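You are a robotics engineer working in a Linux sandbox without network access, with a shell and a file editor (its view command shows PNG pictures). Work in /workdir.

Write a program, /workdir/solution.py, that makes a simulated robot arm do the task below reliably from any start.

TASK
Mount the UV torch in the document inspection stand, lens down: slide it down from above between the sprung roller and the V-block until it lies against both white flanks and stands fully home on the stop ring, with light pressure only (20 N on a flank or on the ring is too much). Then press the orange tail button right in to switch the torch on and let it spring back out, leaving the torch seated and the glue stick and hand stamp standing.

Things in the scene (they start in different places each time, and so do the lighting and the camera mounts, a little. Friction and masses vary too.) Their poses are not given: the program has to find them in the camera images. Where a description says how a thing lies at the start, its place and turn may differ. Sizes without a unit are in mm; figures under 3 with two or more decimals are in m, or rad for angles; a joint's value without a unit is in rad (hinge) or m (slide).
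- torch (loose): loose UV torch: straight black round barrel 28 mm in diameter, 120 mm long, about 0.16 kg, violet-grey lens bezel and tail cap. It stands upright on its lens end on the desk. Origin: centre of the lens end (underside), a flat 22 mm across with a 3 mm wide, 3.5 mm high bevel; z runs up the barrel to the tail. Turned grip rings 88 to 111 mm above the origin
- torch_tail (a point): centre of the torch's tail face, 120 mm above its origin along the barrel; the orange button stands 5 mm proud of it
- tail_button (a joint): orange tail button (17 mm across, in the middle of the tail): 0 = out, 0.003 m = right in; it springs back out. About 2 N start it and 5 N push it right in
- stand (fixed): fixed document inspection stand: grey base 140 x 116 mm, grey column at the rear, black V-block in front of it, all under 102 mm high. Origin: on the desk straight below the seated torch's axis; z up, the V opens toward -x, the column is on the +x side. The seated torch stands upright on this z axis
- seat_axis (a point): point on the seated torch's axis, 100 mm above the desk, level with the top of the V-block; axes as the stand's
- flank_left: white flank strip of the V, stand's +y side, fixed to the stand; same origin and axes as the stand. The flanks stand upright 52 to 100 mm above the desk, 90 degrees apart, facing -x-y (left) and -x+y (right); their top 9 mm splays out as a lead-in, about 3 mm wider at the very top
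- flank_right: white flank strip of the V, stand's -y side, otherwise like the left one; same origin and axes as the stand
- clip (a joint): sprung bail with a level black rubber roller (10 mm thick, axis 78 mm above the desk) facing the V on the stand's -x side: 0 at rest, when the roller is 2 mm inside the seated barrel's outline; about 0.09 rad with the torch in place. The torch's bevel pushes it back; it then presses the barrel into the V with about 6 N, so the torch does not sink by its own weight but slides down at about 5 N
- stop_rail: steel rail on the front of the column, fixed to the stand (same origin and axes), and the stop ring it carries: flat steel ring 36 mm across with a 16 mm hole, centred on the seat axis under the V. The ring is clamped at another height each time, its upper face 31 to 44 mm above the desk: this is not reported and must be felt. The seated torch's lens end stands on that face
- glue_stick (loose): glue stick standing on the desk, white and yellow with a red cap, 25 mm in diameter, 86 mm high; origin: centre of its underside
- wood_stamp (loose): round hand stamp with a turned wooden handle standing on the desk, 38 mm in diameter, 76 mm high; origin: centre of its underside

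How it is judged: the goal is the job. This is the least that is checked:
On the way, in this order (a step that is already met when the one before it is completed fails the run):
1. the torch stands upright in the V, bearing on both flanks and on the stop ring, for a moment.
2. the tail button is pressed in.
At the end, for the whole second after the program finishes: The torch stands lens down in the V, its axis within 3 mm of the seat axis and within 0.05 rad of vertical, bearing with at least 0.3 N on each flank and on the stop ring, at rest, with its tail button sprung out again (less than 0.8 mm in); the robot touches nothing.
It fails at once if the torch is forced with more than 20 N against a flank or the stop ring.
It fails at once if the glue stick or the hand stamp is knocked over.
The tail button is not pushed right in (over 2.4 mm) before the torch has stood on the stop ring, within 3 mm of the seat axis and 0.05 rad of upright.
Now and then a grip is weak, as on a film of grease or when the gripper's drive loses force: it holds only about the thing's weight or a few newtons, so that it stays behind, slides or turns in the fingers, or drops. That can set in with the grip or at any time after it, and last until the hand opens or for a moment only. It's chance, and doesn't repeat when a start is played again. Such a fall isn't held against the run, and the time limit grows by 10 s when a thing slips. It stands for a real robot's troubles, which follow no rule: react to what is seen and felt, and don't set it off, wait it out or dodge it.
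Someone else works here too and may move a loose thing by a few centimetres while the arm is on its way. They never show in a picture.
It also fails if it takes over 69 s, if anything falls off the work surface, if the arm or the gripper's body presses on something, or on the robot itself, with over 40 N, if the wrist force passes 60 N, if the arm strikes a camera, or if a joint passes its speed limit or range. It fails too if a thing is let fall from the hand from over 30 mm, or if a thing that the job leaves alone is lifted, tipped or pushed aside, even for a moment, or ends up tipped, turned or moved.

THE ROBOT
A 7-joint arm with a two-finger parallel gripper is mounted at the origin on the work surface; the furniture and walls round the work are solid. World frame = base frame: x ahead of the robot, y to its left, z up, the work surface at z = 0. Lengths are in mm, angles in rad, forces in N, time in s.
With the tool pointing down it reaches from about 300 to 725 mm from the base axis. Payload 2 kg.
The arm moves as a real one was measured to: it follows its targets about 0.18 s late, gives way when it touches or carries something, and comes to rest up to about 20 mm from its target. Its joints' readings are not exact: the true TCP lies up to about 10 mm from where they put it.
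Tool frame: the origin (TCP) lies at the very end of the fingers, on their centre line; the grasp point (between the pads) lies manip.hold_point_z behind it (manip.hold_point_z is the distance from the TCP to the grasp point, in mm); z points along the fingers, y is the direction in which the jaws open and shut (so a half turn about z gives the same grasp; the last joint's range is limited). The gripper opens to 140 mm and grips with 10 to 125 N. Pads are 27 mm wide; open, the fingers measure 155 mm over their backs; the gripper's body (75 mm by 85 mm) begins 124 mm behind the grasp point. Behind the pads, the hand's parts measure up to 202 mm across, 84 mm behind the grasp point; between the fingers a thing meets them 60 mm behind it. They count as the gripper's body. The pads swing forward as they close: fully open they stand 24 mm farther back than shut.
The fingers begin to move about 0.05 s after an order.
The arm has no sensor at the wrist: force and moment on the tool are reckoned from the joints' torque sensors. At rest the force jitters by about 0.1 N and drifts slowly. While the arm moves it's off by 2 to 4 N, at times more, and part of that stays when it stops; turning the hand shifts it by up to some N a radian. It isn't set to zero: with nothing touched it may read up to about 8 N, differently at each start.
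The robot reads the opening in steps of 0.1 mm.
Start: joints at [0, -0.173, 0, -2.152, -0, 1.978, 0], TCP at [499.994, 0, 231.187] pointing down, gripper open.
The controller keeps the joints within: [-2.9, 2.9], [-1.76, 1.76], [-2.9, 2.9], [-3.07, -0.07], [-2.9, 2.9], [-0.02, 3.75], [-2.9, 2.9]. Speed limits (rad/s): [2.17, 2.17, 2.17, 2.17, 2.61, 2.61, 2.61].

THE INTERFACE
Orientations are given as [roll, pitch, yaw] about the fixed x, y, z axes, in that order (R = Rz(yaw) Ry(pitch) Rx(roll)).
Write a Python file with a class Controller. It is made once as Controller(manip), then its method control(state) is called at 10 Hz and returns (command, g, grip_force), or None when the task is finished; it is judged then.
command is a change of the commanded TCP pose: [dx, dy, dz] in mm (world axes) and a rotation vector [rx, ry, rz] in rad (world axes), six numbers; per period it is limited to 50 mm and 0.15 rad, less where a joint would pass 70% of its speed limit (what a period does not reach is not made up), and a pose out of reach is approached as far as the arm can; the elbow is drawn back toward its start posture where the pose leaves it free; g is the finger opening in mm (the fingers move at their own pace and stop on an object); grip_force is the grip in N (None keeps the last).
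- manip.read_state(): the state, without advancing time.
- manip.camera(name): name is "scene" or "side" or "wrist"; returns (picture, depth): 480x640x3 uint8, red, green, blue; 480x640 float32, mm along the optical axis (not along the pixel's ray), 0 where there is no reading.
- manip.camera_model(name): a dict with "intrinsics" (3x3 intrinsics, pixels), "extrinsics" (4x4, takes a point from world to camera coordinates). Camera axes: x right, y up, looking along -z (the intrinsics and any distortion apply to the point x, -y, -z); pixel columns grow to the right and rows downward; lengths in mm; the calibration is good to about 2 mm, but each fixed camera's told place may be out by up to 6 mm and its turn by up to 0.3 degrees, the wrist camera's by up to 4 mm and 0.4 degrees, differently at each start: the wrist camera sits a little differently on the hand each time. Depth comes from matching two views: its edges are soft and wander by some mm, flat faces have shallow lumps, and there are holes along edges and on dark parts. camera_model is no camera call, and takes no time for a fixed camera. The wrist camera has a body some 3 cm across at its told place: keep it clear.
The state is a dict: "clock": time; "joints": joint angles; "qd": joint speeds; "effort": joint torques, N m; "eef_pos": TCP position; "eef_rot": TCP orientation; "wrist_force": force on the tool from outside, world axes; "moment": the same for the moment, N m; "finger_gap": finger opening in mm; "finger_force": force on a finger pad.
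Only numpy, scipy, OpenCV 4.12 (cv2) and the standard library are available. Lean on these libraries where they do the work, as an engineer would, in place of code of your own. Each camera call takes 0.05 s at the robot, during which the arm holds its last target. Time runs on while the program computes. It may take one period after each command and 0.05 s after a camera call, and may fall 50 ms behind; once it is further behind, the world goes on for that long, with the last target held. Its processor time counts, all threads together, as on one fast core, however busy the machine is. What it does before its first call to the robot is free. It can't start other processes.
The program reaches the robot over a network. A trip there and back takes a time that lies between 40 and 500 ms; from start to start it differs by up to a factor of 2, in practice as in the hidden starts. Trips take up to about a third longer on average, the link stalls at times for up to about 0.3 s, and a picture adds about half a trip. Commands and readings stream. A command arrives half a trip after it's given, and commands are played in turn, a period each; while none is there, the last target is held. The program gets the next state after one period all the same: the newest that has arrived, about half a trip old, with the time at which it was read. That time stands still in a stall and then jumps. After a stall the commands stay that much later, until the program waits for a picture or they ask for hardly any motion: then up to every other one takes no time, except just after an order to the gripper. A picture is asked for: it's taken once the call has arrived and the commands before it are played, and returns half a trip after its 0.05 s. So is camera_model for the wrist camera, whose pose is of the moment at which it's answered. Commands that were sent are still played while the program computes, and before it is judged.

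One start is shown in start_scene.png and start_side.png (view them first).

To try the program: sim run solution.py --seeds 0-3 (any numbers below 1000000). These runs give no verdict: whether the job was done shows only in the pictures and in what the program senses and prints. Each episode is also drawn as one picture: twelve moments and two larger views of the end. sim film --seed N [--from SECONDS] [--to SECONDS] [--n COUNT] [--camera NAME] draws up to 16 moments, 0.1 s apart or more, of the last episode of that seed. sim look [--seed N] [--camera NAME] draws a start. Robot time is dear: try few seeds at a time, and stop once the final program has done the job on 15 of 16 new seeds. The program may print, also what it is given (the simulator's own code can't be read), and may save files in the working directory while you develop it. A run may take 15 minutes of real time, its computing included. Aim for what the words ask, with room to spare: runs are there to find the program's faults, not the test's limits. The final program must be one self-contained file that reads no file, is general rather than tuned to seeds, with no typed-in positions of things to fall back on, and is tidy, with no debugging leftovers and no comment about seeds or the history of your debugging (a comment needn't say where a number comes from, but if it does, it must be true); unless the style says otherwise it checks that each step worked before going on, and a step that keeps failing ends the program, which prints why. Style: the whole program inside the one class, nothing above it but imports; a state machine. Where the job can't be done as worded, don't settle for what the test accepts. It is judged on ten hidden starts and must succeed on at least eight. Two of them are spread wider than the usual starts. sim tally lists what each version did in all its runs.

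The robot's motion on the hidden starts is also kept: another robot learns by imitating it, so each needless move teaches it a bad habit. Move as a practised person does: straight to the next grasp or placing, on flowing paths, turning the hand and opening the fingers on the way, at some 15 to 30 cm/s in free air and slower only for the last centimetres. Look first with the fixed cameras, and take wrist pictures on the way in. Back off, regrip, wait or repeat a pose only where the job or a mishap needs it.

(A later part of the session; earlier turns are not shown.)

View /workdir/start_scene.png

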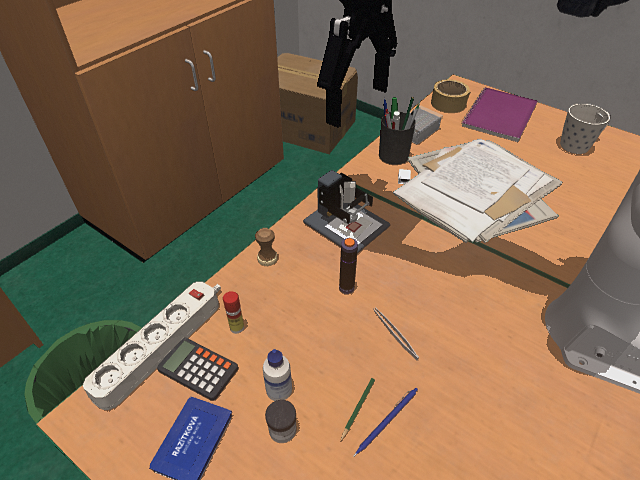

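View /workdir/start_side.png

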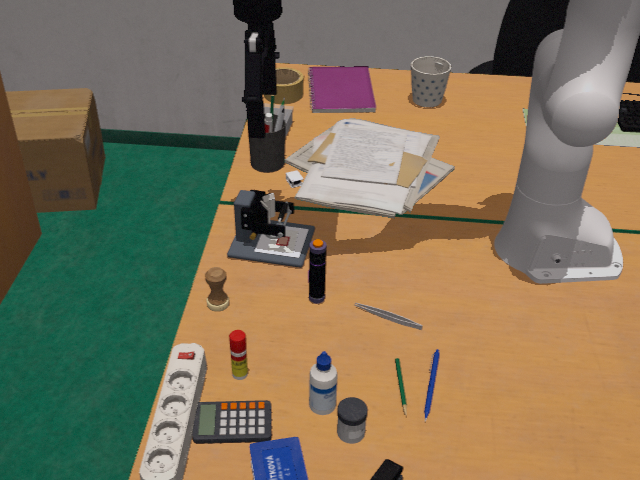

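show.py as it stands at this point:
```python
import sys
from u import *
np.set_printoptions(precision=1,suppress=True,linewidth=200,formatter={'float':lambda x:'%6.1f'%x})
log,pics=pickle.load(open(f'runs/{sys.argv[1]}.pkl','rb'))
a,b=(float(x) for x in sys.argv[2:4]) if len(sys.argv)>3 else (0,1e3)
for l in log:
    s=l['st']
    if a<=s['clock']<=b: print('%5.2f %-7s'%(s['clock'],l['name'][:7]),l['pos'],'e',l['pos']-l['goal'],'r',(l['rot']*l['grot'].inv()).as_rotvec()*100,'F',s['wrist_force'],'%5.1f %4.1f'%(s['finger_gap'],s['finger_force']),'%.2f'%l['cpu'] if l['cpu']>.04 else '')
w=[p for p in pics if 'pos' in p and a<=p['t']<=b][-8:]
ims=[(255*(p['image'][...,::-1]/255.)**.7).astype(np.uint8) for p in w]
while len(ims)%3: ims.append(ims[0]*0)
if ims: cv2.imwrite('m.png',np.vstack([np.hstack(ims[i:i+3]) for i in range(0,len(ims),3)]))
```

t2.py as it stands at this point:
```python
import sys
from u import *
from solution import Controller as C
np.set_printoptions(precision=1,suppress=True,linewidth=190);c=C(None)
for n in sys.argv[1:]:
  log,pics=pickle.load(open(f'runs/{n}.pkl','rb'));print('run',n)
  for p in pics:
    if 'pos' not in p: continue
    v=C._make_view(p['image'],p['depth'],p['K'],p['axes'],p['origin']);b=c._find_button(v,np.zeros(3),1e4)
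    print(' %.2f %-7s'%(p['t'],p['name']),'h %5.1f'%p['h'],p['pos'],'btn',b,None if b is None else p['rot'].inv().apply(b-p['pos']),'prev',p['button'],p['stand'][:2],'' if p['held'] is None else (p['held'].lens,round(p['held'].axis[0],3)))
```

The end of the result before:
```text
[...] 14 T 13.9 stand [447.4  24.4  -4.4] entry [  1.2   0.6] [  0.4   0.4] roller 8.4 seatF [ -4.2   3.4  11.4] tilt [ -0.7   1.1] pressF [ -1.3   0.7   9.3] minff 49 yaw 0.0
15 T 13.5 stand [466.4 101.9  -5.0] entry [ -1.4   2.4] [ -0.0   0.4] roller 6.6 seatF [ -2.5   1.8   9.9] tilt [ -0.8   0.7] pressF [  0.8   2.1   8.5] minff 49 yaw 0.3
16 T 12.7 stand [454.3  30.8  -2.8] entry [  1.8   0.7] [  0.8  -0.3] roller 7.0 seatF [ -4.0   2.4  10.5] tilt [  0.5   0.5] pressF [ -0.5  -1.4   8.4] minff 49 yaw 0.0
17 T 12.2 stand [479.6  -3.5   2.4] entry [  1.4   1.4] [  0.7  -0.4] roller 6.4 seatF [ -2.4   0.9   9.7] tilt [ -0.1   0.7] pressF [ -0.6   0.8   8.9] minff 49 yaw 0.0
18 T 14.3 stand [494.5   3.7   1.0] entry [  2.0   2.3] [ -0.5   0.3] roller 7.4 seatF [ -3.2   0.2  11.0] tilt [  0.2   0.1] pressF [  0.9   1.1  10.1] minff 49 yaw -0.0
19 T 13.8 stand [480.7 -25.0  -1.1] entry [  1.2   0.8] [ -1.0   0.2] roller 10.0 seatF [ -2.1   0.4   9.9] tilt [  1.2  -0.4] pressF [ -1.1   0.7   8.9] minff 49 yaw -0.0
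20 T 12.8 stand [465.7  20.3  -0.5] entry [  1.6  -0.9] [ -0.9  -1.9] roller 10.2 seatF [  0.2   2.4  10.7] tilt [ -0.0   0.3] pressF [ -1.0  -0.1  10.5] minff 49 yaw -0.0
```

```bash
cd /workdir; python3 show.py 19 6.3 10.3; python3 show.py 20 5.5 9.2;python3 t2.py 19 20 13
```

```bash
cd /workdir; ls pics | tail -30; python3 show.py 13 0 4.5
```

```text
 6.35 insert  [ 481.4  -22.0  211.4] e [  -0.0    1.6    2.9] r [   1.3   -0.5   -0.1] F [   2.6    1.5   -1.8]  26.0 48.8 
 6.47 insert  [ 481.7  -22.5  212.5] e [   0.5    1.6   11.4] r [   1.2   -0.9   -0.1] F [   3.1    0.6   -2.2]  26.0 48.8 
 6.55 insert  [ 481.9  -22.7  213.3] e [   0.9    1.7   19.5] r [   1.2   -1.3   -0.2] F [   2.8    0.5   -2.6]  26.0 48.8 
 6.66 insert  [ 481.6  -23.5  212.4] e [   0.8    1.2   26.0] r [   0.9   -1.5    0.0] F [   3.1    0.3   -2.1]  26.0 48.8 
 6.77 insert  [ 481.2  -24.2  206.7] e [   0.6    0.7   27.8] r [   0.5   -1.7    0.3] F [   1.4    0.7   -1.8]  26.0 48.8 
 6.87 insert  [ 480.4  -24.2  198.9] e [  -0.2    0.8   26.8] r [   0.3   -1.4    0.4] F [   3.6    0.5   -2.6]  26.0 48.8 
 6.97 insert  [ 480.1  -24.1  191.5] e [  -0.5    0.9   23.6] r [   0.1   -0.9    0.5] F [   3.8   -0.1   -4.3]  26.0 48.8 
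 7.06 insert  [ 480.3  -24.1  185.0] e [  -0.3    0.8   21.4] r [  -0.1   -0.7    0.5] F [   4.2   -0.1   -3.1]  26.0 48.8 
 7.16 insert  [ 480.5  -24.4  178.1] e [  -0.1    0.6   18.8] r [  -0.2   -0.5    0.5] F [   3.0   -0.6   -2.3]  26.0 48.8 
 7.25 insert  [ 480.5  -24.7  172.7] e [  -0.1    0.2   17.6] r [  -0.3   -0.3    0.5] F [   2.7    1.3   -1.7]  26.0 48.9 
 7.36 insert  [ 478.8  -24.2  168.4] e [  -1.8    0.8   17.6] r [  -0.4    0.3    0.6] F [   2.3    2.0   -2.1]  26.0 49.0 
 7.46 insert  [ 478.6  -23.9  164.5] e [  -2.0    1.1   18.0] r [  -0.5    0.2    0.7] F [   2.7    0.6   -1.7]  26.0 48.9 
 7.56 insert  [ 478.6  -24.1  160.2] e [  -2.0    0.8   18.0] r [  -0.5    0.1    0.7] F [   1.4    2.7    3.6]  26.0 49.4 
 7.65 insert  [ 479.1  -23.6  159.7] e [  -1.5    1.3   21.7] r [  -0.6   -0.1    0.8] F [   1.0    1.4    4.7]  26.0 49.3 
 7.77 insert  [ 479.5  -23.5  159.2] e [  -1.1    1.5   25.1] r [  -0.6   -0.3    0.9] F [  -0.1    1.7    8.1]  26.0 49.6 
 8.09 seat    [ 479.3  -23.2  159.6] e [  -1.2    1.7   26.2] r [  -0.5   -0.4    0.6] F [   1.0    2.0   11.9]  26.0 49.9 
 8.20 seat    [ 479.4  -22.6  157.4] e [  -1.2    2.4   26.4] r [  -0.2   -0.5    0.4] F [   3.5    2.1    5.2]  26.0 49.2 
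 8.30 seat    [ 479.8  -22.0  150.7] e [  -0.8    3.0   22.0] r [  -0.1   -0.5    0.4] F [   5.9    2.0   -0.3]  26.0 48.9 
 8.40 seat    [ 479.8  -21.9  143.8] e [  -0.8    3.1   17.5] r [  -0.2   -0.0    0.4] F [   6.8    2.9   -0.7]  26.0 48.9 
 8.47 seat    [ 480.2  -21.9  140.9] e [  -0.4    3.1   17.1] r [  -0.2    0.2    0.4] F [   4.4    3.1    0.4]  26.0 48.9 
 8.59 seat    [ 480.7  -21.9  136.2] e [   0.1    3.0   14.7] r [  -0.1    0.3    0.2] F [   2.8    2.2    0.1]  26.0 48.9 
 8.68 seat    [ 480.8  -21.9  133.2] e [   0.2    3.0   14.2] r [  -0.1    0.3    0.1] F [   2.9    3.4   -0.1]  26.0 48.9 
 8.80 seat    [ 480.8  -21.9  130.2] e [   0.2    3.0   13.6] r [  -0.0    0.1   -0.0] F [   3.3    3.0   -0.5]  26.0 48.9 
 8.91 seat    [ 480.7  -21.9  127.9] e [   0.1    3.0   13.7] r [   0.0   -0.1   -0.1] F [   3.4    2.6   -0.8]  26.0 48.9 
 9.00 seat    [ 480.7  -21.9  126.0] e [   0.1    3.0   14.2] r [   0.1   -0.2   -0.2] F [   3.9    2.3   -1.1]  26.0 48.9 
 9.09 seat    [ 480.7  -21.9  124.0] e [   0.1    3.0   14.6] r [   0.1   -0.3   -0.3] F [   3.8    1.6   -0.1]  26.0 48.9 
 9.21 seat    [ 480.7  -21.9  121.2] e [   0.1    3.0   14.2] r [   0.2   -0.4   -0.4] F [   3.1    3.4    0.5]  26.0 48.9 
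 9.31 seat    [ 480.7  -21.9  118.7] e [   0.1    3.0   14.1] r [   0.2   -0.4   -0.5] F [   2.4    2.4    0.7]  26.0 48.9 
 9.40 seat    [ 480.7  -21.9  116.4] e [   0.1    3.0   14.2] r [   0.3   -0.4   -0.6] F [   3.1    1.8    0.4]  26.0 48.9 
 9.49 seat    [ 480.8  -21.9  115.2] e [   0.2    3.0   13.9] r [   0.3   -0.4   -0.7] F [  -0.0    2.2    5.7]  26.0 49.4 
 9.60 seat    [ 480.8  -21.9  115.2] e [   0.2    3.0   15.0] r [   0.4   -0.4   -0.8] F [   0.1    2.1    5.5]  26.0 49.5 
 9.69 seat    [ 480.7  -21.9  115.2] e [   0.1    3.0   15.8] r [   0.4   -0.4   -0.9] F [   0.3    1.9    6.1]  26.0 49.5 
 9.80 seat    [ 480.7  -22.0  115.2] e [   0.1    3.0   16.6] r [   0.4   -0.4   -0.9] F [   0.3    2.0    6.0]  26.0 49.6 
 9.91 seat    [ 480.7  -21.9  115.1] e [   0.1    3.0   16.6] r [   0.4   -0.4   -0.9] F [   0.4    1.8    7.4]  26.0 49.7 
10.00 seat    [ 480.7  -21.9  115.1] e [   0.1    3.0   16.6] r [   0.4   -0.4   -0.9] F [   0.4    1.9    7.7]  26.0 49.7 
10.08 release [ 480.6  -21.9  115.1] e [   0.0    0.0    0.0] r [   0.4   -0.4   -0.9] F [   0.5    1.9    8.1]  26.0 49.8 
10.20 release [ 480.6  -22.0  115.1] e [  -0.0   -0.0   -0.0] r [   0.4   -0.4   -0.8] F [   0.5    1.9    8.1]  26.0 49.8 
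10.30 release [ 480.6  -21.9  115.1] e [  -0.0    0.0   -0.0] r [   0.4   -0.4   -0.8] F [   0.6    1.9    8.2]  26.0 49.8 
 5.53 carry   [ 471.4   49.0  223.6] e [   2.8   27.5   10.9] r [   0.3    0.0   -0.1] F [  -0.3   -0.3    0.1]  26.2 48.9 
 5.80 insert  [ 468.4   22.8  215.4] e [  -0.1    1.4    5.4] r [   1.8   -0.4   -0.2] F [  -2.0   -0.9   -1.3]  26.2 49.0 
 5.89 insert  [ 467.5   22.8  213.4] e [  -0.6    1.6    9.9] r [   1.8   -0.3   -0.1] F [  -1.3   -1.6   -0.6]  26.2 49.0 
 6.00 insert  [ 467.2   22.8  212.7] e [  -0.5    1.9   15.8] r [   1.6   -0.3    0.0] F [  -1.3   -1.2   -0.2]  26.2 49.0 
 6.08 insert  [ 467.3   21.8  211.7] e [  -0.2    1.0   21.5] r [   1.1   -0.4    0.4] F [  -1.5   -1.1    0.7]  26.2 49.0 
 6.19 insert  [ 467.8   21.1  207.0] e [   0.6    0.5   23.4] r [   0.7   -0.7    0.7] F [  -1.2    0.7    1.2]  26.2 49.0 
 6.29 insert  [ 467.4   20.5  200.0] e [   0.3    0.0   23.0] r [   0.4   -0.6    0.7] F [  -0.7   -0.2    1.0]  26.2 49.0 
 6.39 insert  [ 467.1   20.1  193.0] e [   0.1   -0.4   22.2] r [   0.2   -0.4    0.7] F [   0.1   -0.3   -0.7]  26.2 49.0 
 6.49 insert  [ 467.2   19.8  186.3] e [   0.2   -0.6   19.7] r [  -0.0   -0.4    0.6] F [   0.3    0.7   -0.1]  26.2 49.0 
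 6.57 insert  [ 467.2   19.7  181.4] e [   0.2   -0.8   19.0] r [  -0.1   -0.4    0.6] F [   0.4   -0.2   -0.3]  26.2 49.0 
 6.57 insert  [ 467.2   19.7  181.4] e [   0.2   -0.8   23.3] r [  -0.1   -0.4    0.6] F [   0.4   -0.2   -0.3]  26.2 49.0 
 6.57 insert  [ 467.2   19.7  181.4] e [   0.2   -0.8   27.6] r [  -0.1   -0.4    0.6] F [   0.4   -0.2   -0.3]  26.2 49.0 
 6.89 insert  [ 465.5   19.6  167.3] e [  -1.6   -0.9   17.8] r [  -0.5    0.2    0.6] F [  -0.7    0.5    1.0]  26.2 49.0 
 6.99 insert  [ 465.2   19.2  166.4] e [  -1.9   -1.3   21.1] r [  -0.5    0.3    0.6] F [  -0.3    0.4    1.1]  26.2 49.0 
 7.08 insert  [ 465.2   19.1  164.9] e [  -1.9   -1.4   23.9] r [  -0.6    0.2    0.6] F [  -0.1    0.7    3.7]  26.2 49.2 
 7.20 insert  [ 465.7   19.6  163.6] e [  -1.4   -0.8   26.8] r [  -0.6   -0.1    0.7] F [  -1.3   -0.5    6.8]  26.2 49.5 
 7.29 insert  [ 465.9   19.8  163.2] e [  -1.2   -0.7   30.3] r [  -0.6   -0.2    0.7] F [  -1.9    0.0    8.8]  26.2 49.6 
 7.72 seat    [ 465.8   20.6  157.3] e [  -1.3    0.2   26.9] r [  -0.7   -0.7    0.7] F [  -1.0    2.0    6.7]  26.2 49.6 
 7.84 seat    [ 466.0   21.2  147.1] e [  -1.0    0.8   19.1] r [  -0.5   -0.8    0.6] F [   1.6    1.1    2.7]  26.2 49.2 
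 7.94 seat    [ 466.5   21.5  138.7] e [  -0.5    1.0   13.1] r [  -0.5   -0.4    0.6] F [   1.5    1.7    0.2]  26.2 49.2 
 8.05 seat    [ 466.9   21.6  134.3] e [  -0.2    1.2   11.0] r [  -0.6   -0.0    0.5] F [   0.7    2.2    0.9]  26.2 49.2 
 8.14 seat    [ 467.2   21.8  132.8] e [   0.2    1.3   12.0] r [  -0.6    0.0    0.5] F [   0.5    1.9    2.2]  26.2 49.2 
 8.25 seat    [ 467.5   22.0  131.5] e [   0.5    1.5   13.0] r [  -0.5   -0.1    0.4] F [  -0.1    1.9    3.3]  26.2 49.3 
 8.34 seat    [ 467.5   22.1  129.8] e [   0.5    1.6   13.8] r [  -0.5   -0.3    0.4] F [   0.2    1.7    2.6]  26.2 49.3 
 8.43 seat    [ 467.4   22.1  127.8] e [   0.4    1.6   14.2] r [  -0.5   -0.4    0.3] F [  -0.2    1.1    2.5]  26.2 49.2 
 8.54 seat    [ 467.4   22.0  125.3] e [   0.3    1.6   14.1] r [  -0.4   -0.4    0.2] F [   0.5    1.4    2.6]  26.2 49.2 
 8.64 seat    [ 467.5   22.2  123.0] e [   0.4    1.7   14.2] r [  -0.4   -0.4    0.1] F [   0.2    1.8    2.5]  26.2 49.2 
 8.74 seat    [ 467.5   22.2  120.5] e [   0.5    1.7   14.1] r [  -0.4   -0.4    0.1] F [   0.4    1.9    2.1]  26.2 49.3 
 8.84 seat    [ 467.7   22.3  119.7] e [   0.7    1.8   13.1] r [  -0.4   -0.4    0.0] F [  -2.2    1.6    8.5]  26.2 49.8 
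 8.95 seat    [ 467.7   22.3  119.7] e [   0.7    1.8   12.7] r [  -0.4   -0.4   -0.0] F [  -1.9    1.5    8.9]  26.2 49.8 
 9.04 release [ 467.7   22.3  119.6] e [   0.0    0.0    0.0] r [  -0.3   -0.4   -0.1] F [  -1.8    1.5    9.3]  26.2 49.8 
 9.14 release [ 467.7   22.3  119.7] e [   0.0    0.0    0.0] r [  -0.3   -0.4   -0.1] F [  -1.6    1.4    8.8]  26.2 49.8 
 9.18 release [ 467.7   22.3  119.7] e [   0.0    0.0    0.0] r [  -0.3   -0.4   -0.1] F [  -1.6    1.6    8.7]  26.2 49.8 
 9.18 release [ 467.7   22.3  119.7] e [   0.0    0.0    0.0] r [  -0.3   -0.4   -0.1] F [  -1.6    1.6    8.7]  26.2 49.8 
run 19
 0.66 survey  h   3.0 [499.8  -0.  226.4] btn [522.7 175.4 124.2] [  24.9 -174.3  103.6] prev [516.1 183.6 125. ] [477.7 -17.5] 
 1.94 reach   h  -0.8 [517.8 173.1 162.8] btn [520.9 179.3 124.6] [ 2.9 -6.6 38.1] prev [518.9 177.8 125. ] [480.4 -23.3] 
 2.83 grasp   h  -0.3 [520.2 176.3  83.5] btn [520.5 179.5 124.8] [  0.3  -3.  -41.2] prev [520.8 179.1 124.6] [480.4 -23.3] 
 5.92 align   h   2.2 [481.9 -22.7 212.3] btn [482.4 -23.4 255.2] [  0.6   0.1 -42.9] prev [520.5 179.5 124.8] [480.4 -23.3] (array([-0.2,  0. , 81.9]), np.float64(0.002))
 7.84 insert  h  -1.3 [479.5 -23.3 159.9] btn [480.5 -23.2 203. ] [  0.7   0.1 -43.1] prev [520.5 179.5 124.8] [480.7 -25. ] (array([ 1.9,  0.1, 82.1]), np.float64(-0.01))
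 11.11 release h   1.3 [483.1 -26.4 159.7] btn [480.5 -23.2 158.5] [-2.5 -3.1  1.2] prev [520.5 179.5 124.8] [480.7 -25. ] (array([-0. ,  0.1, 81.9]), np.float64(0.006))
 13.57 press   h  -0.1 [482.3 -20.  212.2] btn [478.  -23.4 159.3] [-4.2  3.5 52.9] prev [480.5 -23.1 158.5] [480.7 -25. ] (array([-0. ,  0.1, 81.9]), np.float64(0.006))
run 20
 0.42 survey  h  -2.6 [499.8  -0.  231.9] btn None None prev [456.9 273.7 125. ] [454.6  21.5] 
 2.12 reach   h  -0.0 [468.5 268.8 160. ] btn [469.2 278.3 126.2] [  0.6 -10.2  33.6] prev [467.9 273.7 125. ] [465.6  21.6] 
 2.78 grasp   h  -0.1 [468.4 278.   91.1] btn [468.9 278.3 126.2] [  0.6  -0.2 -35.1] prev [469.2 278.3 126.2] [465.6  21.6] 
 5.63 align   h  -0.1 [469.2  24.9 218. ] btn [468.6  23.9 262.1] [ -0.4   0.2 -44.2] prev [468.9 278.3 126.2] [465.6  21.6] (array([-2. , -0. , 82.7]), np.float64(0.004))
 7.39 insert  h   2.6 [465.6  19.7 160.8] btn [465.   19.9 205.2] [ -0.4   0.2 -44.5] prev [468.9 278.3 126.2] [465.7  20.3] (array([-0.4,  0.2, 80.8]), np.float64(-0.0))
 10.14 release h  -6.3 [468.7  20.  167.1] btn [466.9  22.  165.4] [-1.8 -2.1  1.7] prev [468.9 278.3 126.2] [465.7  20.3] (array([-0.9,  0.2, 80.5]), np.float64(0.004))
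 12.54 press   h  -3.1 [468.1  24.  220.8] btn [464.8  21.3 166.1] [-3.5  3.  54.6] prev [467.2  21.7 165.4] [465.7  20.3] (array([-0.9,  0.2, 80.5]), np.float64(0.004))
run 13
 0.43 survey  h   5.0 [499.8   0.  224.4] btn [504.4 140.1 123.9] [   6.3 -139.1  101.8] prev [489.6 147.2 125. ] [443.6  39.8] 
 1.62 reach   h  -2.6 [502.  140.2 162.7] btn [486.1 117.9 124.3] [-16.2  22.2  38.4] prev [502.2 141.5 125. ] [456.3  34.1] 
 3.68 grasp   h  -2.4 [484.2 117.1  90.7] btn [486.4 117.8 124.2] [  2.    1.3 -33.5] prev [486.1 117.3 124.3] [456.3  34.1] 
 5.83 align   h   0.2 [460.8  36.6 217.9] btn [461.7  37.2 259.6] [  1.4   0.  -41.8] prev [486.5 117.8 124.2] [456.3  34.1] (array([ 0.5,  0. , 83.1]), np.float64(0.001))
 7.48 insert  h   2.0 [454.8  35.1 149.3] btn [455.7  36.6 191. ] [  1.3   0.1 -41.7] prev [486.5 117.8 124.2] [455.7  34.8] (array([ 2.8,  0. , 83.2]), np.float64(-0.011))
 10.35 release h   1.0 [457.4  35.5 157.6] btn [456.1  35.6 155.9] [-0.7 -1.1  1.6] prev [486.5 117.8 124.2] [455.7  34.8] (array([ 3.7,  0.1, 83.2]), np.float64(-0.019))
 12.70 press   h  -0.7 [455.8  37.4 204. ] btn [453.8  32.8 156.5] [-4.4  1.4 47.5] prev [456.1  35.5 155.9] [455.7  34.8] (array([ 3.7,  0.1, 83.2]), np.float64(-0.019))
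```

```text
film_10_2.png
film_10_3.png
film_10_4.png
film_13_5.png
film_13_6.png
film_13_7.png
film_16_5.png
film_16_6.png
film_16_7.png
film_18_8.png
film_18_9.png
film_26_10.png
film_26_11.png
film_26_12.png
film_26_13.png
film_26_14.png
film_26_15.png
film_26_16.png
film_26_17.png
film_5_0.png
film_6_0.png
look_1.png
look_2.png
look_3.png
look_4.png
look_5.png
look_6.png
look_7.png
look_8.png
look_9.png
 0.43 reach   [ 499.8    0.0  224.4] e [  -0.1   -3.0    0.6] r [   1.0    1.6    0.0] F [  -1.8    4.7    1.1] 140.0  0.0 0.14
 0.53 reach   [ 499.8    0.0  224.4] e [  -0.2  -11.9    2.2] r [   1.0    1.6    0.0] F [  -1.9    4.8    1.2] 140.0  0.0 
 0.63 reach   [ 499.8    0.2  224.3] e [  -0.5  -26.5    4.9] r [   1.0    1.6    0.0] F [  -2.1    3.9    1.2] 119.8  0.0 
 0.73 reach   [ 501.9    4.0  223.1] e [   1.2  -43.5    7.5] r [   0.9    0.8    0.1] F [  -1.4    3.9    1.4]  94.7  0.0 
 0.82 reach   [ 502.6   13.4  220.7] e [   1.5  -58.1    9.7] r [   0.7    0.3    0.1] F [  -0.9    4.3    2.4]  84.0  0.0 
 0.93 reach   [ 502.3   30.7  217.8] e [   1.0  -60.1   10.7] r [   0.4   -0.0    0.3] F [  -2.0    3.7    0.9]  84.0  0.0 
 1.02 reach   [ 501.8   48.8  215.5] e [   0.2  -58.1   14.1] r [   0.2   -0.3    0.4] F [  -0.5    4.6    0.7]  84.0  0.0 
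 1.13 reach   [ 501.3   72.5  212.1] e [  -0.6  -47.2   18.4] r [  -0.1   -0.6    0.6] F [  -0.8    6.9    0.2]  84.0  0.0 
 1.23 reach   [ 500.6   89.4  208.6] e [  -1.4  -40.4   25.3] r [  -0.2   -0.7    0.8] F [  -1.2    5.1    0.6]  84.0  0.0 
 1.32 reach   [ 500.8  104.1  203.4] e [  -1.4  -32.8   33.0] r [  -0.2   -0.8    0.8] F [   0.0    4.9    2.1]  84.0  0.0 
 1.42 reach   [ 501.1  115.5  196.5] e [  -1.1  -25.1   40.6] r [  -0.1   -0.9    0.8] F [  -0.5    5.7    2.1]  84.0  0.0 
 1.53 reach   [ 501.7  127.9  184.7] e [  -0.5  -13.6   41.7] r [   0.1   -0.9    0.7] F [  -0.8    6.3    1.4]  84.0  0.0 
 1.78 grasp   [ 501.9  141.5  151.1] e [  -0.0    0.5    8.1] r [  -0.2   -0.2   -1.0] F [  -0.9    6.1    1.6]  84.0  0.0 
 1.88 grasp   [ 501.5  141.2  141.1] e [   0.1    0.8   -1.9] r [  -0.6    0.2   -5.2] F [  -0.6    5.6    1.0]  84.0  0.0 
 1.98 grasp   [ 501.0  140.9  136.5] e [   0.5    1.9   -6.5] r [  -0.7    0.6  -11.6] F [  -0.7    5.2    0.3]  84.0  0.0 
 2.08 grasp   [ 501.5  140.8  137.8] e [   2.4    3.9   -5.2] r [  -0.7    0.4  -18.2] F [  -1.4    5.3    1.2]  84.0  0.0 
 2.18 grasp   [ 502.3  140.8  140.3] e [   4.9    6.5   -2.7] r [  -0.3   -0.0  -23.7] F [  -0.5    5.4    1.4]  84.0  0.0 
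 2.27 grasp   [ 502.4  139.4  141.9] e [   7.0    8.2   -1.1] r [   0.0   -0.2  -28.4] F [   0.5    5.5    0.4]  84.0  0.0 
 2.38 grasp   [ 501.3  136.4  142.7] e [   8.3    8.8   -0.3] r [   0.2   -0.2  -30.6] F [  -0.7    5.4    1.9]  84.0  0.0 
 2.48 grasp   [ 499.7  133.4  142.7] e [   8.9    9.0   -0.3] r [   0.2   -0.1  -32.6] F [   0.0    5.5    1.0]  84.0  0.0 
 2.58 grasp   [ 497.6  130.0  142.5] e [   8.4    8.1   -0.5] r [   0.2    0.1  -32.2] F [  -0.6    5.7    1.6]  84.0  0.0 
 2.67 grasp   [ 495.1  126.6  142.3] e [   7.3    6.7   -0.7] r [   0.2    0.2  -30.2] F [  -0.5    4.1    2.6]  84.0  0.0 
 2.77 grasp   [ 492.7  123.9  142.3] e [   5.9    5.4   -0.7] r [   0.2    0.3  -26.7] F [   0.6    4.7    1.1]  84.0  0.0 
 2.88 grasp   [ 490.4  121.7  142.5] e [   4.0    4.0   -0.5] r [   0.2    0.4  -20.7] F [   0.5    4.4    1.3]  84.0  0.0 
 2.98 grasp   [ 488.8  120.3  142.7] e [   2.7    3.0   -0.3] r [   0.3    0.4  -14.8] F [   1.1    4.9    1.9]  84.0  0.0 
 3.08 grasp   [ 487.3  119.0  142.8] e [   1.2    1.8    3.9] r [   0.3    0.4   -7.8] F [   0.8    4.2    1.4]  84.0  0.0 
 3.17 grasp   [ 486.4  118.5  142.9] e [   0.4    1.2   14.9] r [   0.4    0.4   -3.5] F [   0.1    3.8    1.9]  84.0  0.0 
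 3.27 grasp   [ 485.9  118.2  142.6] e [  -0.2    0.9   31.2] r [   0.4    0.3   -1.2] F [   0.2    3.5    2.5]  84.0  0.0 
 3.38 grasp   [ 486.3  118.5  139.4] e [   0.2    1.2   44.3] r [   0.5   -0.1   -0.9] F [   1.4    3.6    3.2]  84.0  0.0 
 3.48 grasp   [ 486.7  118.0  130.4] e [   0.6    0.8   45.6] r [   0.2   -0.7   -0.4] F [  -1.0    4.4    4.0]  84.0  0.0 
 3.58 grasp   [ 486.5  117.6  115.6] e [   0.4    0.4   34.3] r [   0.0   -0.9   -0.1] F [   0.9    3.2    2.0]  84.0  0.0 
 3.83 grasp   [ 484.0  117.2   84.3] e [  -2.1   -0.0    3.0] r [   0.1    0.1    0.3] F [  -0.0    3.6    0.1]  84.0  0.0 
 3.93 grasp   [ 484.1  117.3   81.9] e [  -1.9    0.0    0.6] r [   0.1    0.2    0.3] F [  -0.3    3.9    1.0]  84.0  0.0 
 4.03 grasp   [ 484.3  117.3   81.8] e [  -1.8    0.1    0.5] r [   0.1    0.2    0.3] F [  -0.7    3.7    1.5]  84.0  0.0 
 4.13 grasp   [ 484.3  117.2   81.8] e [  -1.8   -0.0    0.5] r [   0.0    0.2    0.5] F [  -0.5    3.5    1.4]  67.9  0.0 
 4.23 grasp   [ 484.5  117.4   81.8] e [  -1.6    0.1    0.5] r [  -0.1    0.1    0.6] F [  -0.6    3.8    2.0]  42.9  0.0 
 4.34 carry   [ 485.8  117.6   82.3] e [  -0.3    0.4   -2.0] r [  -0.1   -0.2    0.6] F [  -0.3    3.2    1.1]  25.9 48.9 
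 4.43 carry   [ 486.2  117.7   82.0] e [   0.2    0.4  -11.3] r [  -0.1   -0.2    0.6] F [   1.1    3.1    0.8]  25.9 48.9
```

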